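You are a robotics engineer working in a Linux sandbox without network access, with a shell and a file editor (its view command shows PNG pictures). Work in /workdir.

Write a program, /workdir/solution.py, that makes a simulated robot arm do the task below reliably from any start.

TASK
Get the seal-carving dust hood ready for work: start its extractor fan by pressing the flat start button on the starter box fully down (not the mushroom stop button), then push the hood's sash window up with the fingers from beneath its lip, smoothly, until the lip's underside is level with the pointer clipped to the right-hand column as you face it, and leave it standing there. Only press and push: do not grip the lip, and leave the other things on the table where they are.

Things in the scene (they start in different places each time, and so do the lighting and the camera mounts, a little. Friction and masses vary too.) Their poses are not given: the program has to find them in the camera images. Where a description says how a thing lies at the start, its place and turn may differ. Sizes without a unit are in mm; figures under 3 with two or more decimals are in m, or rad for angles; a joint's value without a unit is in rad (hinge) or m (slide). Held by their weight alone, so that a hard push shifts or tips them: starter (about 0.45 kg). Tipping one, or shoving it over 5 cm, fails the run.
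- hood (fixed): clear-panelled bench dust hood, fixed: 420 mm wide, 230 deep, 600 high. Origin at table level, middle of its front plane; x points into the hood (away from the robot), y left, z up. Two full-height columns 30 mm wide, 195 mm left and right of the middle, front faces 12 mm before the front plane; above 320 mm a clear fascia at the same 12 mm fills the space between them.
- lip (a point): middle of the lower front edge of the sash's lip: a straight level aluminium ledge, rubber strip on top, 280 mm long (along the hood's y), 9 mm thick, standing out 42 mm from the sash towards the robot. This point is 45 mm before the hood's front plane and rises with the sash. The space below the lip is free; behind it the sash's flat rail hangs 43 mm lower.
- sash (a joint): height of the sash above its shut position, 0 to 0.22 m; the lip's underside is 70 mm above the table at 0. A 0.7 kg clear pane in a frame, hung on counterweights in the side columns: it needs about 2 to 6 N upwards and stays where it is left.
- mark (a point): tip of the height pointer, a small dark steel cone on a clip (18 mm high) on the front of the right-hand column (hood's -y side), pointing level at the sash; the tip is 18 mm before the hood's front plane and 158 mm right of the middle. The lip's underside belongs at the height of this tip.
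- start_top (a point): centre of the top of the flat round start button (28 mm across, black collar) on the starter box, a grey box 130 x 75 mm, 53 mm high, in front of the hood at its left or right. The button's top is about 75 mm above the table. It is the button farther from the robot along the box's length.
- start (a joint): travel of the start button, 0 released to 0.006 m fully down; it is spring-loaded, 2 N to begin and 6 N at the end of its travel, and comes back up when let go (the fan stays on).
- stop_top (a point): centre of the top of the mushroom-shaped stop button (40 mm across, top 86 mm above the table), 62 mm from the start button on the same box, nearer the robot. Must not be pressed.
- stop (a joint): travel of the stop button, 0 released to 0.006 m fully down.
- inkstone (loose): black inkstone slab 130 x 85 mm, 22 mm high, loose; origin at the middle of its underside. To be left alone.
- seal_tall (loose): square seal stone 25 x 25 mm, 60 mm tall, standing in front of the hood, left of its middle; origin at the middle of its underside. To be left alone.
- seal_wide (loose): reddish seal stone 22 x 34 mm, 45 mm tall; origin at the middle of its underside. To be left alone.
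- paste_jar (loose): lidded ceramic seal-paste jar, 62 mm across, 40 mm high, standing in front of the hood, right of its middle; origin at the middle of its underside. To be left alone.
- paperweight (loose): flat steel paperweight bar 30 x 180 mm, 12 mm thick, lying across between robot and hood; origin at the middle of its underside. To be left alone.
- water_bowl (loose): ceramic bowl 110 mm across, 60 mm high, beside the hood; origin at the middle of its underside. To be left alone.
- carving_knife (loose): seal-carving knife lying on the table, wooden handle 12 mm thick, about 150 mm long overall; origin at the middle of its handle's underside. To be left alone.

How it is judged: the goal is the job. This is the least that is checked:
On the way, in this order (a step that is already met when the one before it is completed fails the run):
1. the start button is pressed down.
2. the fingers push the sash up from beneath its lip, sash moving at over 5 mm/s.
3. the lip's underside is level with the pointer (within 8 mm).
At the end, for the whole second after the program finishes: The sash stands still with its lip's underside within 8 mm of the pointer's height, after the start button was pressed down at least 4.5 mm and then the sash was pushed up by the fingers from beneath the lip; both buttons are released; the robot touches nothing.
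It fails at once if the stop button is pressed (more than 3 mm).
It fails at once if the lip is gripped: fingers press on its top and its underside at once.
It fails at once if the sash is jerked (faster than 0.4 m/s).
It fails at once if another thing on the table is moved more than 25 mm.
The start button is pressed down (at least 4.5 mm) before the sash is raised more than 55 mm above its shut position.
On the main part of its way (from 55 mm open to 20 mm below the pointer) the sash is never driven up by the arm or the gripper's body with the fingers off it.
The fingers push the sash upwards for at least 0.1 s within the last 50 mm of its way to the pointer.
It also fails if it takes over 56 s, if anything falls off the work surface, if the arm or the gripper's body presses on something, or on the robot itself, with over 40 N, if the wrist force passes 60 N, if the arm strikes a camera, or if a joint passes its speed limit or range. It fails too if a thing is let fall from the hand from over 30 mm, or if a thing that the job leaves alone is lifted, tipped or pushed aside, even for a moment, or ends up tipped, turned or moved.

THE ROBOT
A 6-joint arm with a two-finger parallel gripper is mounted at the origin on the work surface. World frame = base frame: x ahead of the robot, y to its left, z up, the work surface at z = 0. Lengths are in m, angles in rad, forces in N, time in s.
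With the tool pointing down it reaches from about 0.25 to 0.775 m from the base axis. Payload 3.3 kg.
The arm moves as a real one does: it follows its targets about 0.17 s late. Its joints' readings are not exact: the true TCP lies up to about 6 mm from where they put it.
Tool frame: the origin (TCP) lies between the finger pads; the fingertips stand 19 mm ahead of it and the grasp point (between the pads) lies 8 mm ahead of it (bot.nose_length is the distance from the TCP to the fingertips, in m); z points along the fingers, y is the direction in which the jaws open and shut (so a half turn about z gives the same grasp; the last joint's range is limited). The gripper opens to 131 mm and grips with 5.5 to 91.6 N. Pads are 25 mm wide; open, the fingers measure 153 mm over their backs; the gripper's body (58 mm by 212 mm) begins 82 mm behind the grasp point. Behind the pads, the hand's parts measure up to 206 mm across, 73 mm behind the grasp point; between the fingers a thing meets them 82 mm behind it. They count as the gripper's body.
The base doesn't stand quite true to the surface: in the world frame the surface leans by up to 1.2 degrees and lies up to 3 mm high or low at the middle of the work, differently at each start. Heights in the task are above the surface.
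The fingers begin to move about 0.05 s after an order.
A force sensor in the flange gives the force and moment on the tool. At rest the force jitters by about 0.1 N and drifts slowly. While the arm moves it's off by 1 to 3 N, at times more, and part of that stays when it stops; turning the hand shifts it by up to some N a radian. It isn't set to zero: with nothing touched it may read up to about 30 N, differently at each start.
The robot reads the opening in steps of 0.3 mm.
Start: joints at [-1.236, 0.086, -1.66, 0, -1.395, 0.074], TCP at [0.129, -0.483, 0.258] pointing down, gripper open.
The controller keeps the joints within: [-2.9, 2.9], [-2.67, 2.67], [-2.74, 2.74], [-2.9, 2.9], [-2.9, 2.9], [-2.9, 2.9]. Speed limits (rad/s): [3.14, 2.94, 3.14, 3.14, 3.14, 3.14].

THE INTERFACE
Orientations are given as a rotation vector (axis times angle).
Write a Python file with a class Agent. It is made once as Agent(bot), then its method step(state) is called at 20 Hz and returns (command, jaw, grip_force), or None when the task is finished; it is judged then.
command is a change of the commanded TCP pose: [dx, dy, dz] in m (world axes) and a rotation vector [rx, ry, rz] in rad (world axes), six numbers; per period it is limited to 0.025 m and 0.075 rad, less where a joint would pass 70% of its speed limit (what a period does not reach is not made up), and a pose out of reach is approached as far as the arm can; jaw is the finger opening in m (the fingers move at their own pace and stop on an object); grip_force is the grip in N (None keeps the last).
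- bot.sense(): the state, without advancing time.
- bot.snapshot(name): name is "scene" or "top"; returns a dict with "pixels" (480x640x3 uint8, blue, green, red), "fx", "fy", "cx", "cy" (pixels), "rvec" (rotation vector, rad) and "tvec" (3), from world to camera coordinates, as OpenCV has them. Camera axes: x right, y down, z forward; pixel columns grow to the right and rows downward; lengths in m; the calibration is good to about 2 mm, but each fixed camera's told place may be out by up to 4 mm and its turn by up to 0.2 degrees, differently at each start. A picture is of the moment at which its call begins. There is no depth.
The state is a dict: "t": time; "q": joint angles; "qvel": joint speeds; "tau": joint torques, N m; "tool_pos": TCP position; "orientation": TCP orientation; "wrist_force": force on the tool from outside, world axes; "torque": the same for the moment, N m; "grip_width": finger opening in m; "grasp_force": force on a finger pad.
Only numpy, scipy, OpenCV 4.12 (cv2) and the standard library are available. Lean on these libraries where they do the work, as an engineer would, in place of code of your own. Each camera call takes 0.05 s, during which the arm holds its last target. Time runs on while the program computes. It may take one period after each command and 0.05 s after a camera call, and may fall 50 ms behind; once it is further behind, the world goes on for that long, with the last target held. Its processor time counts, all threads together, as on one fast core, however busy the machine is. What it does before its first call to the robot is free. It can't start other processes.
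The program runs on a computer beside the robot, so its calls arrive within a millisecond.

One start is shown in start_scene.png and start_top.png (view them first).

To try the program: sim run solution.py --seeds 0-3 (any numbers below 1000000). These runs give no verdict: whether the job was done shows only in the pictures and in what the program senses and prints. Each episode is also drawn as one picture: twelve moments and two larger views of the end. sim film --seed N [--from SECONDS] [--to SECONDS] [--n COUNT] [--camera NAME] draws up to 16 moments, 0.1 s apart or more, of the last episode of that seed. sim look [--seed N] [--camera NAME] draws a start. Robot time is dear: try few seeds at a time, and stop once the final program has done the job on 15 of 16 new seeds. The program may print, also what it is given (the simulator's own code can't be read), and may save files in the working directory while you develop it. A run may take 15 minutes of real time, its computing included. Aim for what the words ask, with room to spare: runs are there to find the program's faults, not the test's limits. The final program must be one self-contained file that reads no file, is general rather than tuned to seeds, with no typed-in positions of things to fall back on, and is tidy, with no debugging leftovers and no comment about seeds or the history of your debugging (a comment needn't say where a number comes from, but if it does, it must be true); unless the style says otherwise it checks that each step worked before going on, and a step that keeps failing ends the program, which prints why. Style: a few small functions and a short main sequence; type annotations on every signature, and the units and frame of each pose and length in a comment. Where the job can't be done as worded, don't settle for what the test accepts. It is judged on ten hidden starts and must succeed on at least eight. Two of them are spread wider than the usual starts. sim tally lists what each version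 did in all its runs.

View /workdir/start_scene.png

View /workdir/start_top.png

```bash
cd /workdir; ls -la; sim --help; nproc; python3 -c "import cv2,scipy,numpy;print(cv2.__version__,scipy.__version__,numpy.__version__)"
```

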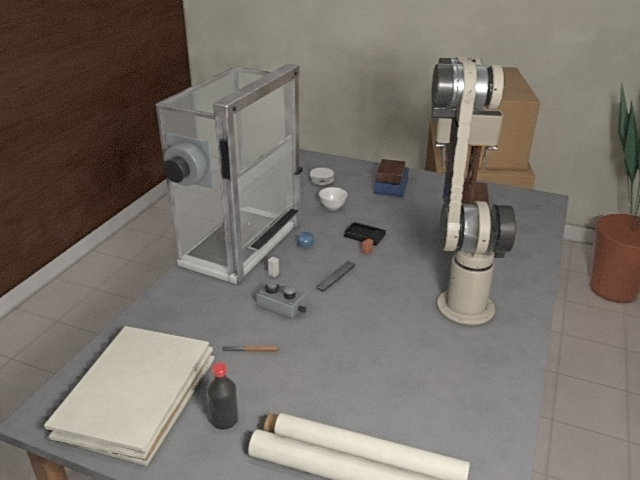

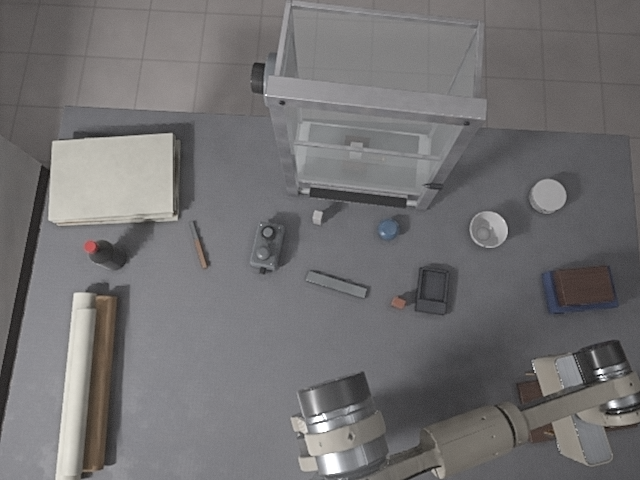

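```text
total 808
drwxr-xr-x  3 agent agent   4096 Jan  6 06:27 .
drwxr-xr-x 23 root  root    4096 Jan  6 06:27 ..
drwxr-xr-x  2 agent agent   4096 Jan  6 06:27 pics
-rw-r--r--  1 agent agent 427615 Jan  1  1970 start_scene.png
-rw-r--r--  1 agent agent 382143 Jan  1  1970 start_top.png
usage: sim [-h] {run,look,film,tally} ...

positional arguments:
  {run,look,film,tally}

options:
  -h, --help            show this help message and exit
4
4.12.0 1.16.1 2.3.5
```

```bash
cd /workdir; sim run --help; sim look --help; sim film --help; mkdir -p data
cat > grab.py <<'E'
import pickle, time, numpy as np, os
class Agent:
    def __init__(s, bot):
        s.bot=bot
        d={n:[bot.snapshot(n) for _ in range(4)] for n in ("scene","top")}
        d['state']=bot.sense()
        k=len(os.listdir('data'))
        pickle.dump(d,open(f'data/g{time.time_ns()}.pkl','wb'))
        for n in ("scene","top"): print({a:b for a,b in d[n][0].items() if a!='pixels'})
        print(d['state'], bot.nose_length, dir(bot))
    def step(s,st): return None
E
sim run grab.py --seeds 0-1; ls data pics; sim tally
```

```text
usage: sim run [-h] [--seeds SEEDS] [--film] program

positional arguments:
  program

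options:
  -h, --help     show this help message and exit
  --seeds SEEDS
  --film
usage: sim look [-h] [--seed SEED] [--camera CAMERA]

options:
  -h, --help       show this help message and exit
  --seed SEED
  --camera CAMERA
usage: sim film [-h] [--seed SEED] [--from START] [--to STOP] [--n N]
                [--camera CAMERA]

options:
  -h, --help       show this help message and exit
  --seed SEED
  --from START
  --to STOP
  --n N
  --camera CAMERA
seed 0: ran (1.7 s)
  peaks (forces smoothed over 0.04 s; joint_speed as a share of its limit): {'wrist_N': 0.02, 'joint_speed': 0.0}
  printed:
    {'fx': 615.5516168656399, 'fy': 615.5516168656399, 'cx': 317.99570562356297, 'cy': 237.38794760824172, 'rvec': array([ 0.50094793, -2.5649853 ,  1.39081836]), 'tvec': array([0.43730427, 0.20549838, 1.87547913])}
    {'fx': 505.90907086382975, 'fy': 505.90907086382975, 'cx': 327.0749114390107, 'cy': 246.07098996382248, 'rvec': array([ 2.07296444, -2.11876835,  0.22841085]), 'tvec': array([0.02566594, 0.50235905, 1.3768541 ])}
    {'t': 0.4, 'q': array([-1.23601406e+00,  8.64981202e-02, -1.66080673e+00,  1.26530709e-04,
           -1.39524024e+00,  7.40186811e-02]), 'qvel': array([-1.09691676e-03,  4.03549104e-04, -4.23327114e-04,  4.22404609e-05,
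            1.62376401e-03, -4.67410851e-04]), 'tau': array([-1.13388370e-01, -2.20761859e+01,  1.91432816e+01, -9.77604689e-01,
            2.94117219e-02, -7.56454868e-04]), 'tool_pos': array([ 0.12888441, -0.48285322,  0.25706401]), 'orientation': array([-2.49088371e+00,  1.91341658e+00,  1.14296160e-03]), 'wrist_force': array([ 3.37346677,  5.58862039, -9.16873943]), 'torque': array([ 0.18968463, -0.02818555,  0.05238744]), 'grasp_force': 0.0, 'grip_width': 0.13131199999999998} 0.019 ['Unreachable', '__class__', '__delattr__', '__dict__', '__dir__', '__doc__', '__eq__', '__format__', '__ge__', '__getattribute__', '__getstate__', '__gt__', '__hash__', '__init__', '__init_subclass__', '__le__', '__lt__', '__module__', '__ne__', '__new__', '__reduce__', '__reduce_ex__', '__repr__', '__setattr__', '__sizeof__', '__str__', '__subclasshook__', '__weakref__', 'nose_length', 'sense', 'snapshot']
seed 1: ran (1.7 s)
  peaks (forces smoothed over 0.04 s; joint_speed as a share of its limit): {'wrist_N': 0.02, 'joint_speed': 0.0}
  printed:
    {'fx': 615.5516168656399, 'fy': 615.5516168656399, 'cx': 317.99570562356297, 'cy': 237.38794760824172, 'rvec': array([ 0.52495221, -2.55749466,  1.41539018]), 'tvec': array([0.44527105, 0.20765661, 1.83557852])}
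    {'fx': 505.90907086382975, 'fy': 505.90907086382975, 'cx': 327.0749114390107, 'cy': 246.07098996382248, 'rvec': array([ 2.06569043, -2.14343917,  0.22733795]), 'tvec': array([0.04738981, 0.50188207, 1.40415999])}
    {'t': 0.4, 'q': array([-1.23598669e+00,  8.65052095e-02, -1.66080438e+00,  1.04193238e-04,
           -1.39517915e+00,  7.40146446e-02]), 'qvel': array([-1.05770219e-04, -5.44318987e-04, -3.78452398e-04, -5.68720197e-04,
            9.03553444e-04, -1.41020614e-05]), 'tau': array([ 3.48184263e-01, -3.08616820e+01,  1.91070983e+01, -9.12024654e-01,
            5.20386833e-04, -1.01781209e-03]), 'tool_pos': array([ 0.12889773, -0.48287202,  0.25706266]), 'orientation': array([-2.49095662e+00,  1.91340265e+00,  1.08798028e-03]), 'wrist_force': array([ 0.7575071 , -5.83516355, -2.48386801]), 'torque': array([ 0.0074774 , -0.00411139,  0.01053456]), 'grasp_force': 0.0, 'grip_width': 0.13131199999999998} 0.019 ['Unreachable', '__class__', '__delattr__', '__dict__', '__dir__', '__doc__', '__eq__', '__format__', '__ge__', '__getattribute__', '__getstate__', '__gt__', '__hash__', '__init__', '__init_subclass__', '__le__', '__lt__', '__module__', '__ne__', '__new__', '__reduce__', '__reduce_ex__', '__repr__', '__setattr__', '__sizeof__', '__str__', '__subclasshook__', '__weakref__', 'nose_length', 'sense', 'snapshot']
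2 run
data:
g1799216862767114969.pkl
g1799216862837030123.pkl

pics:
version 1, grab.py: 2 runs, on seeds 0-1; peak wrist force 0 N, highest fall 0 mm, largest shift of a thing to be left alone 0 mm
The program as it stands hasn't run.
```

```bash
cd /workdir; sim run grab.py --seeds 2-11 | grep -c ran; sim look --seed 0; ls pics
cat > view.py <<'E'
import pickle,glob,cv2,numpy as np
D=[pickle.load(open(f,'rb')) for f in sorted(glob.glob('data/g*.pkl'))]
def avg(d,n): return np.mean([s['pixels'] for s in d[n]],0).astype(np.uint8)
if __name__=='__main__':
  for n in ('scene','top'):
    ims=[avg(d,n) for d in D]
    cv2.imwrite(f'm_{n}.png',np.vstack([np.hstack(ims[i:i+3]) for i in range(0,12,3)]))
    s=D[0][n][0]; R=cv2.Rodrigues(s['rvec'])[0]; print(-R.T@s['tvec'], np.std([s['pixels'] for s in D[0][n]],0).mean())
E
python3 view.py
```

View /workdir/m_scene.png

View /workdir/m_top.png

```text
10
picture: /workdir/pics/look_1.png
look_1.png
[-0.1203014   1.5098983   1.14737561] 2.5160638622665483
[0.18756563 0.03042588 1.47976014] 1.4752585049980285
```

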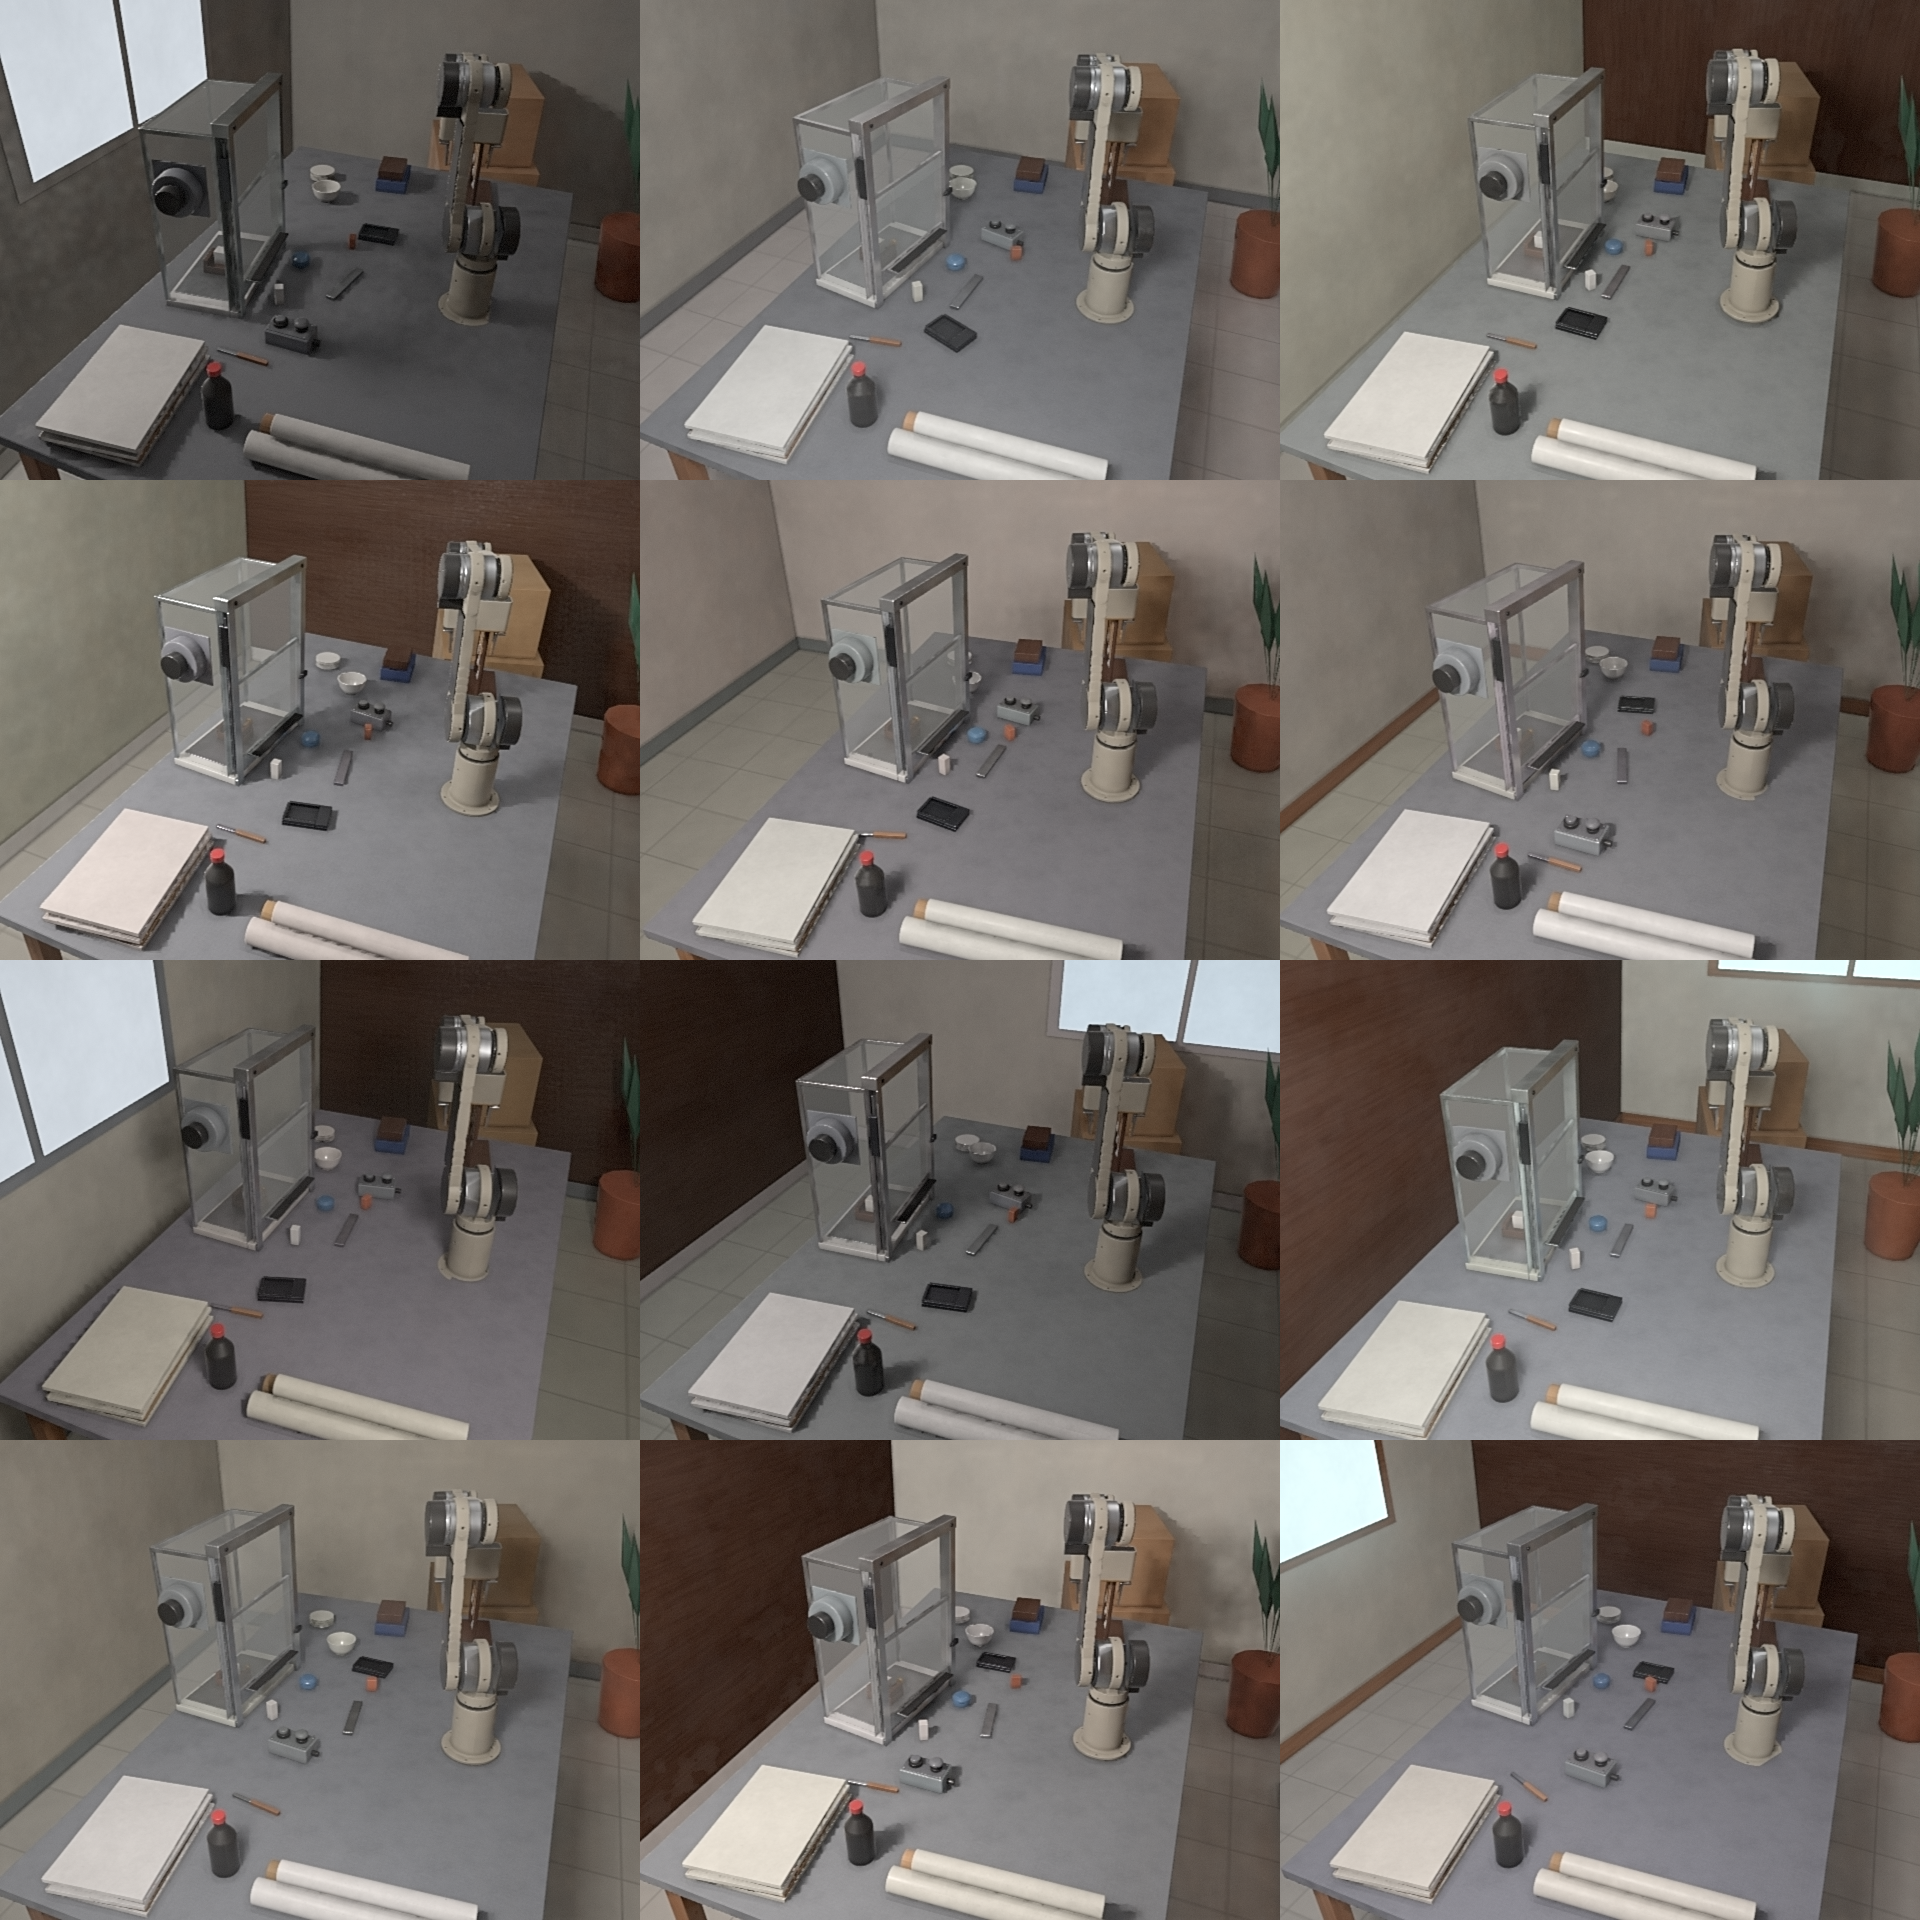

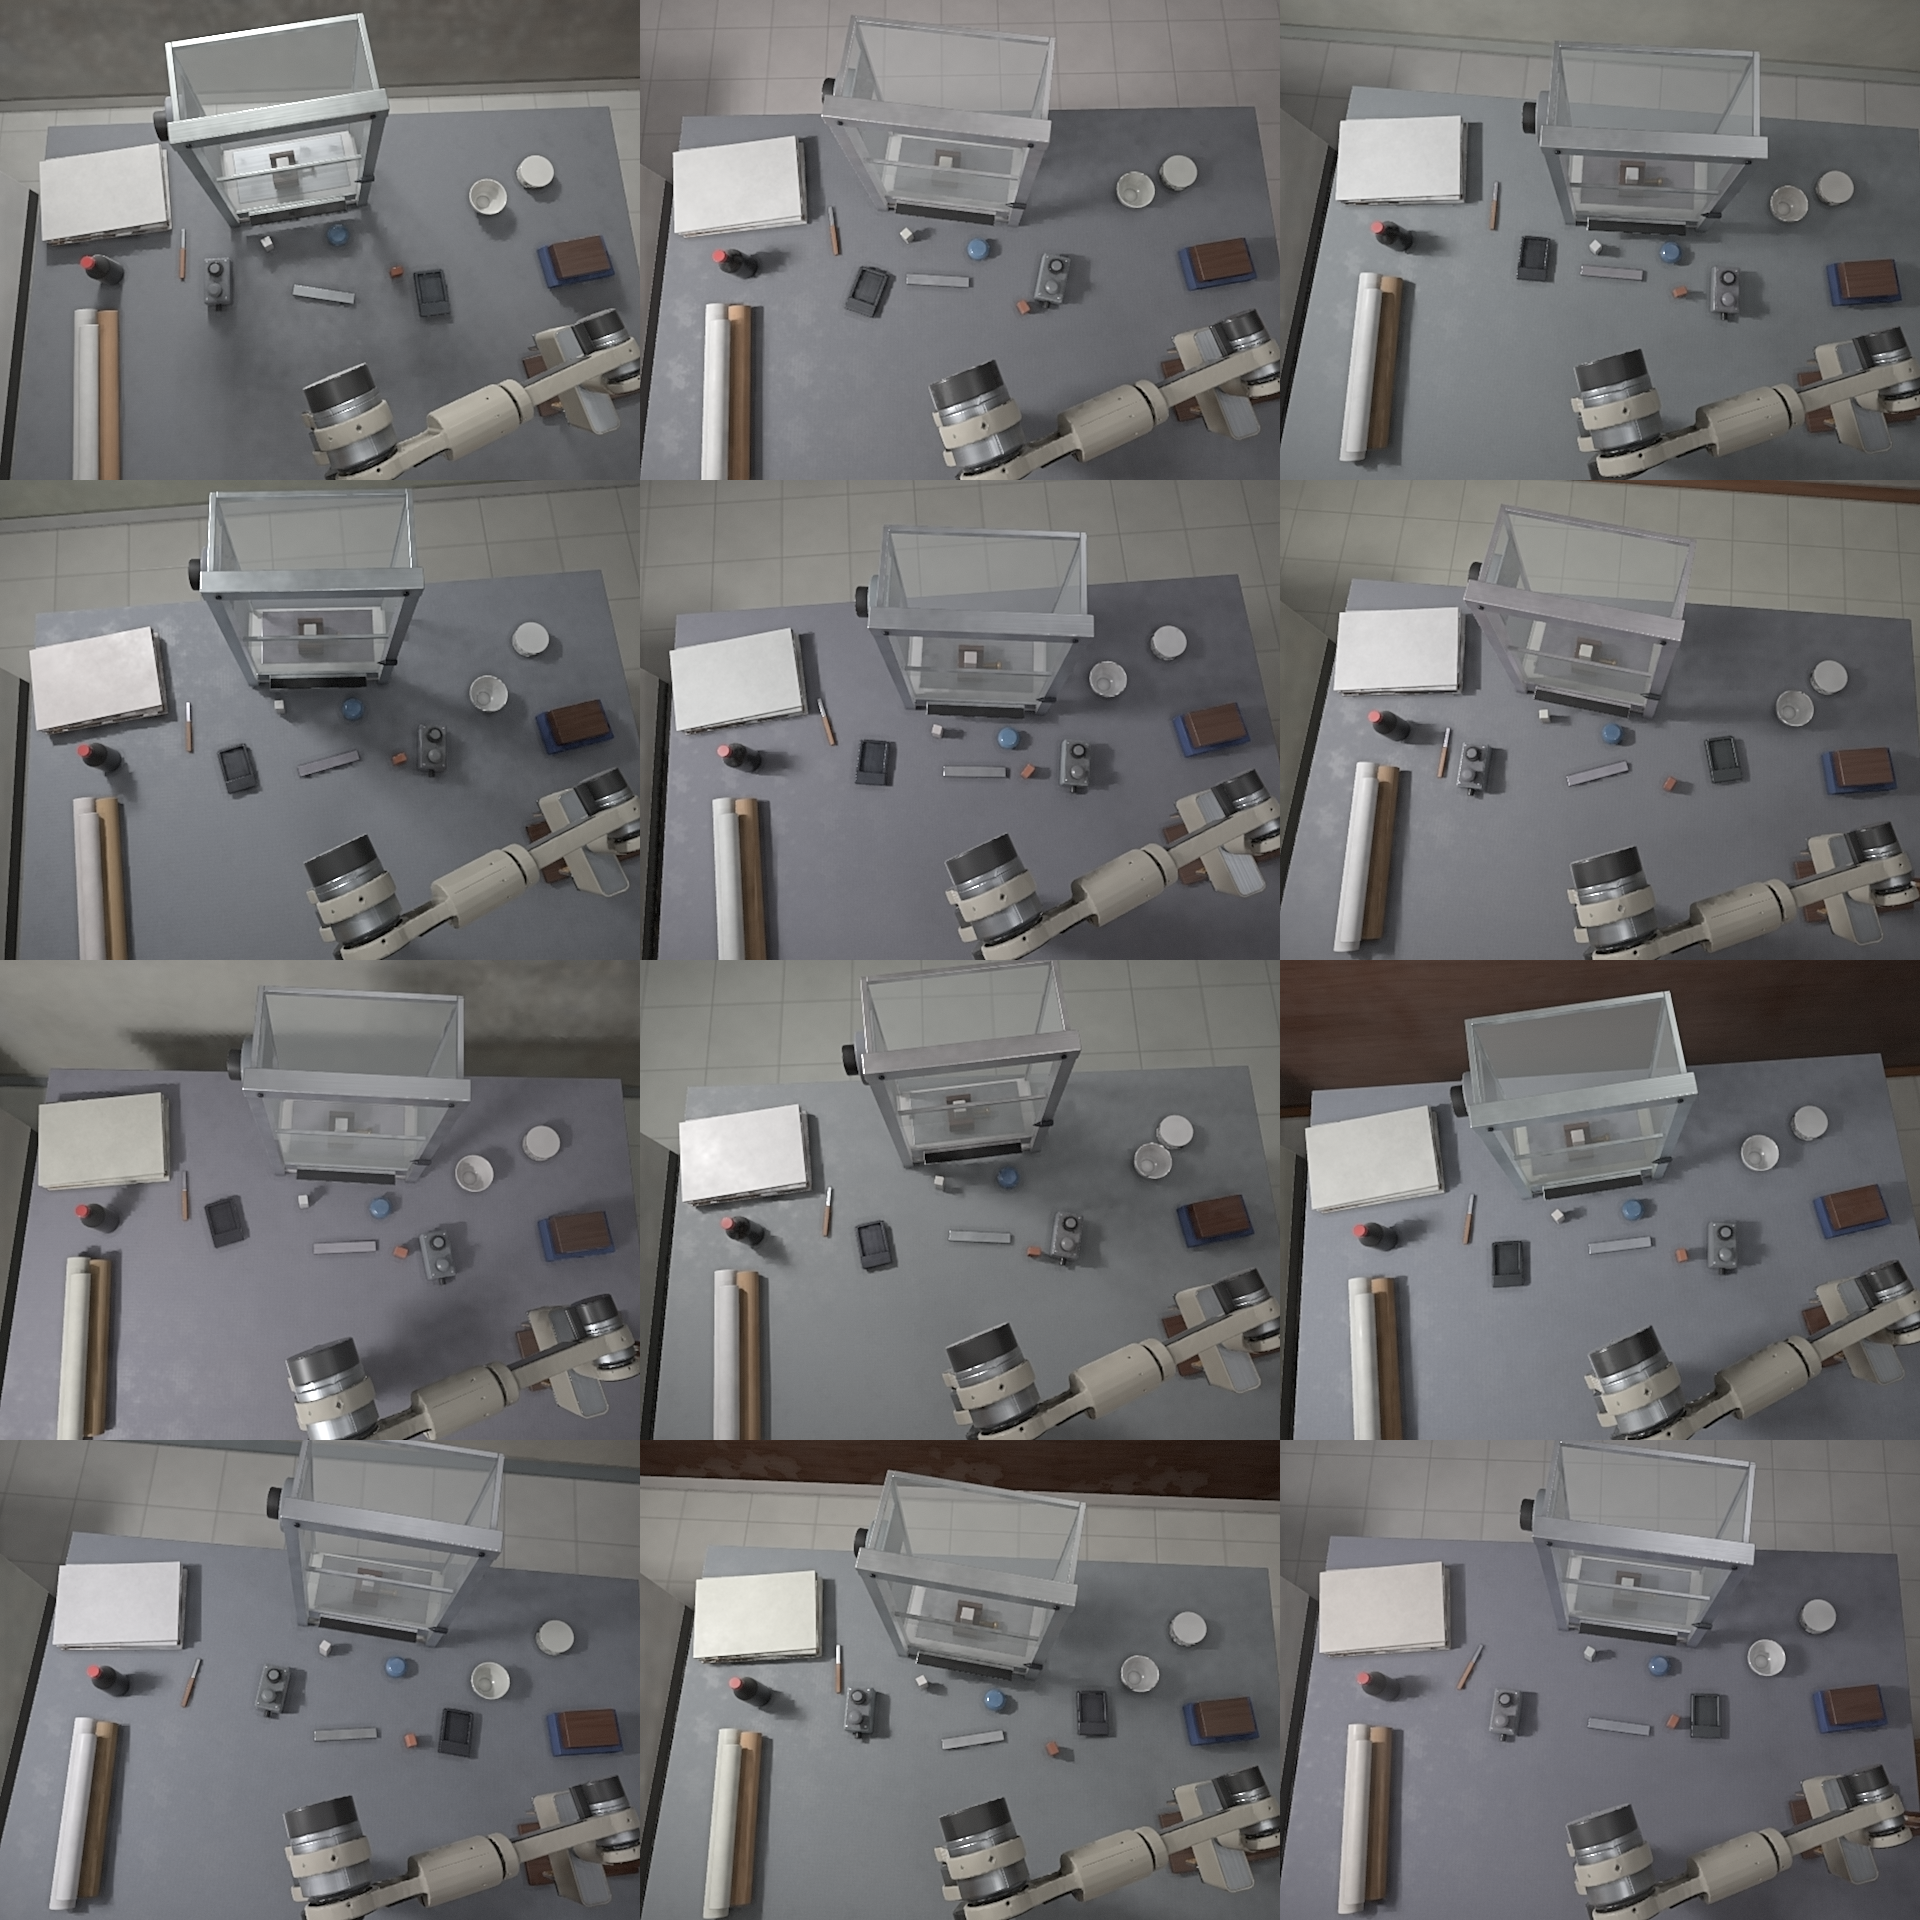

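```bash
cd /workdir; cat > z.py <<'E'
from view import *
def crop(i,n,x,y,w,h,s): 
    return cv2.resize(avg(D[i],n)[y:y+h,x:x+w],None,fx=s,fy=s,interpolation=cv2.INTER_CUBIC)
cv2.imwrite('a.png',np.hstack([crop(3,'scene',150,60,260,260,4),crop(3,'top',190,30,260,260,4)]))
cv2.imwrite('b.png',np.hstack([crop(0,'scene',130,60,260,300,4),crop(0,'top',150,30,260,300,4)]))
E
python3 z.py
```

View /workdir/a.png

View /workdir/b.png

View /workdir/pics/look_1.png

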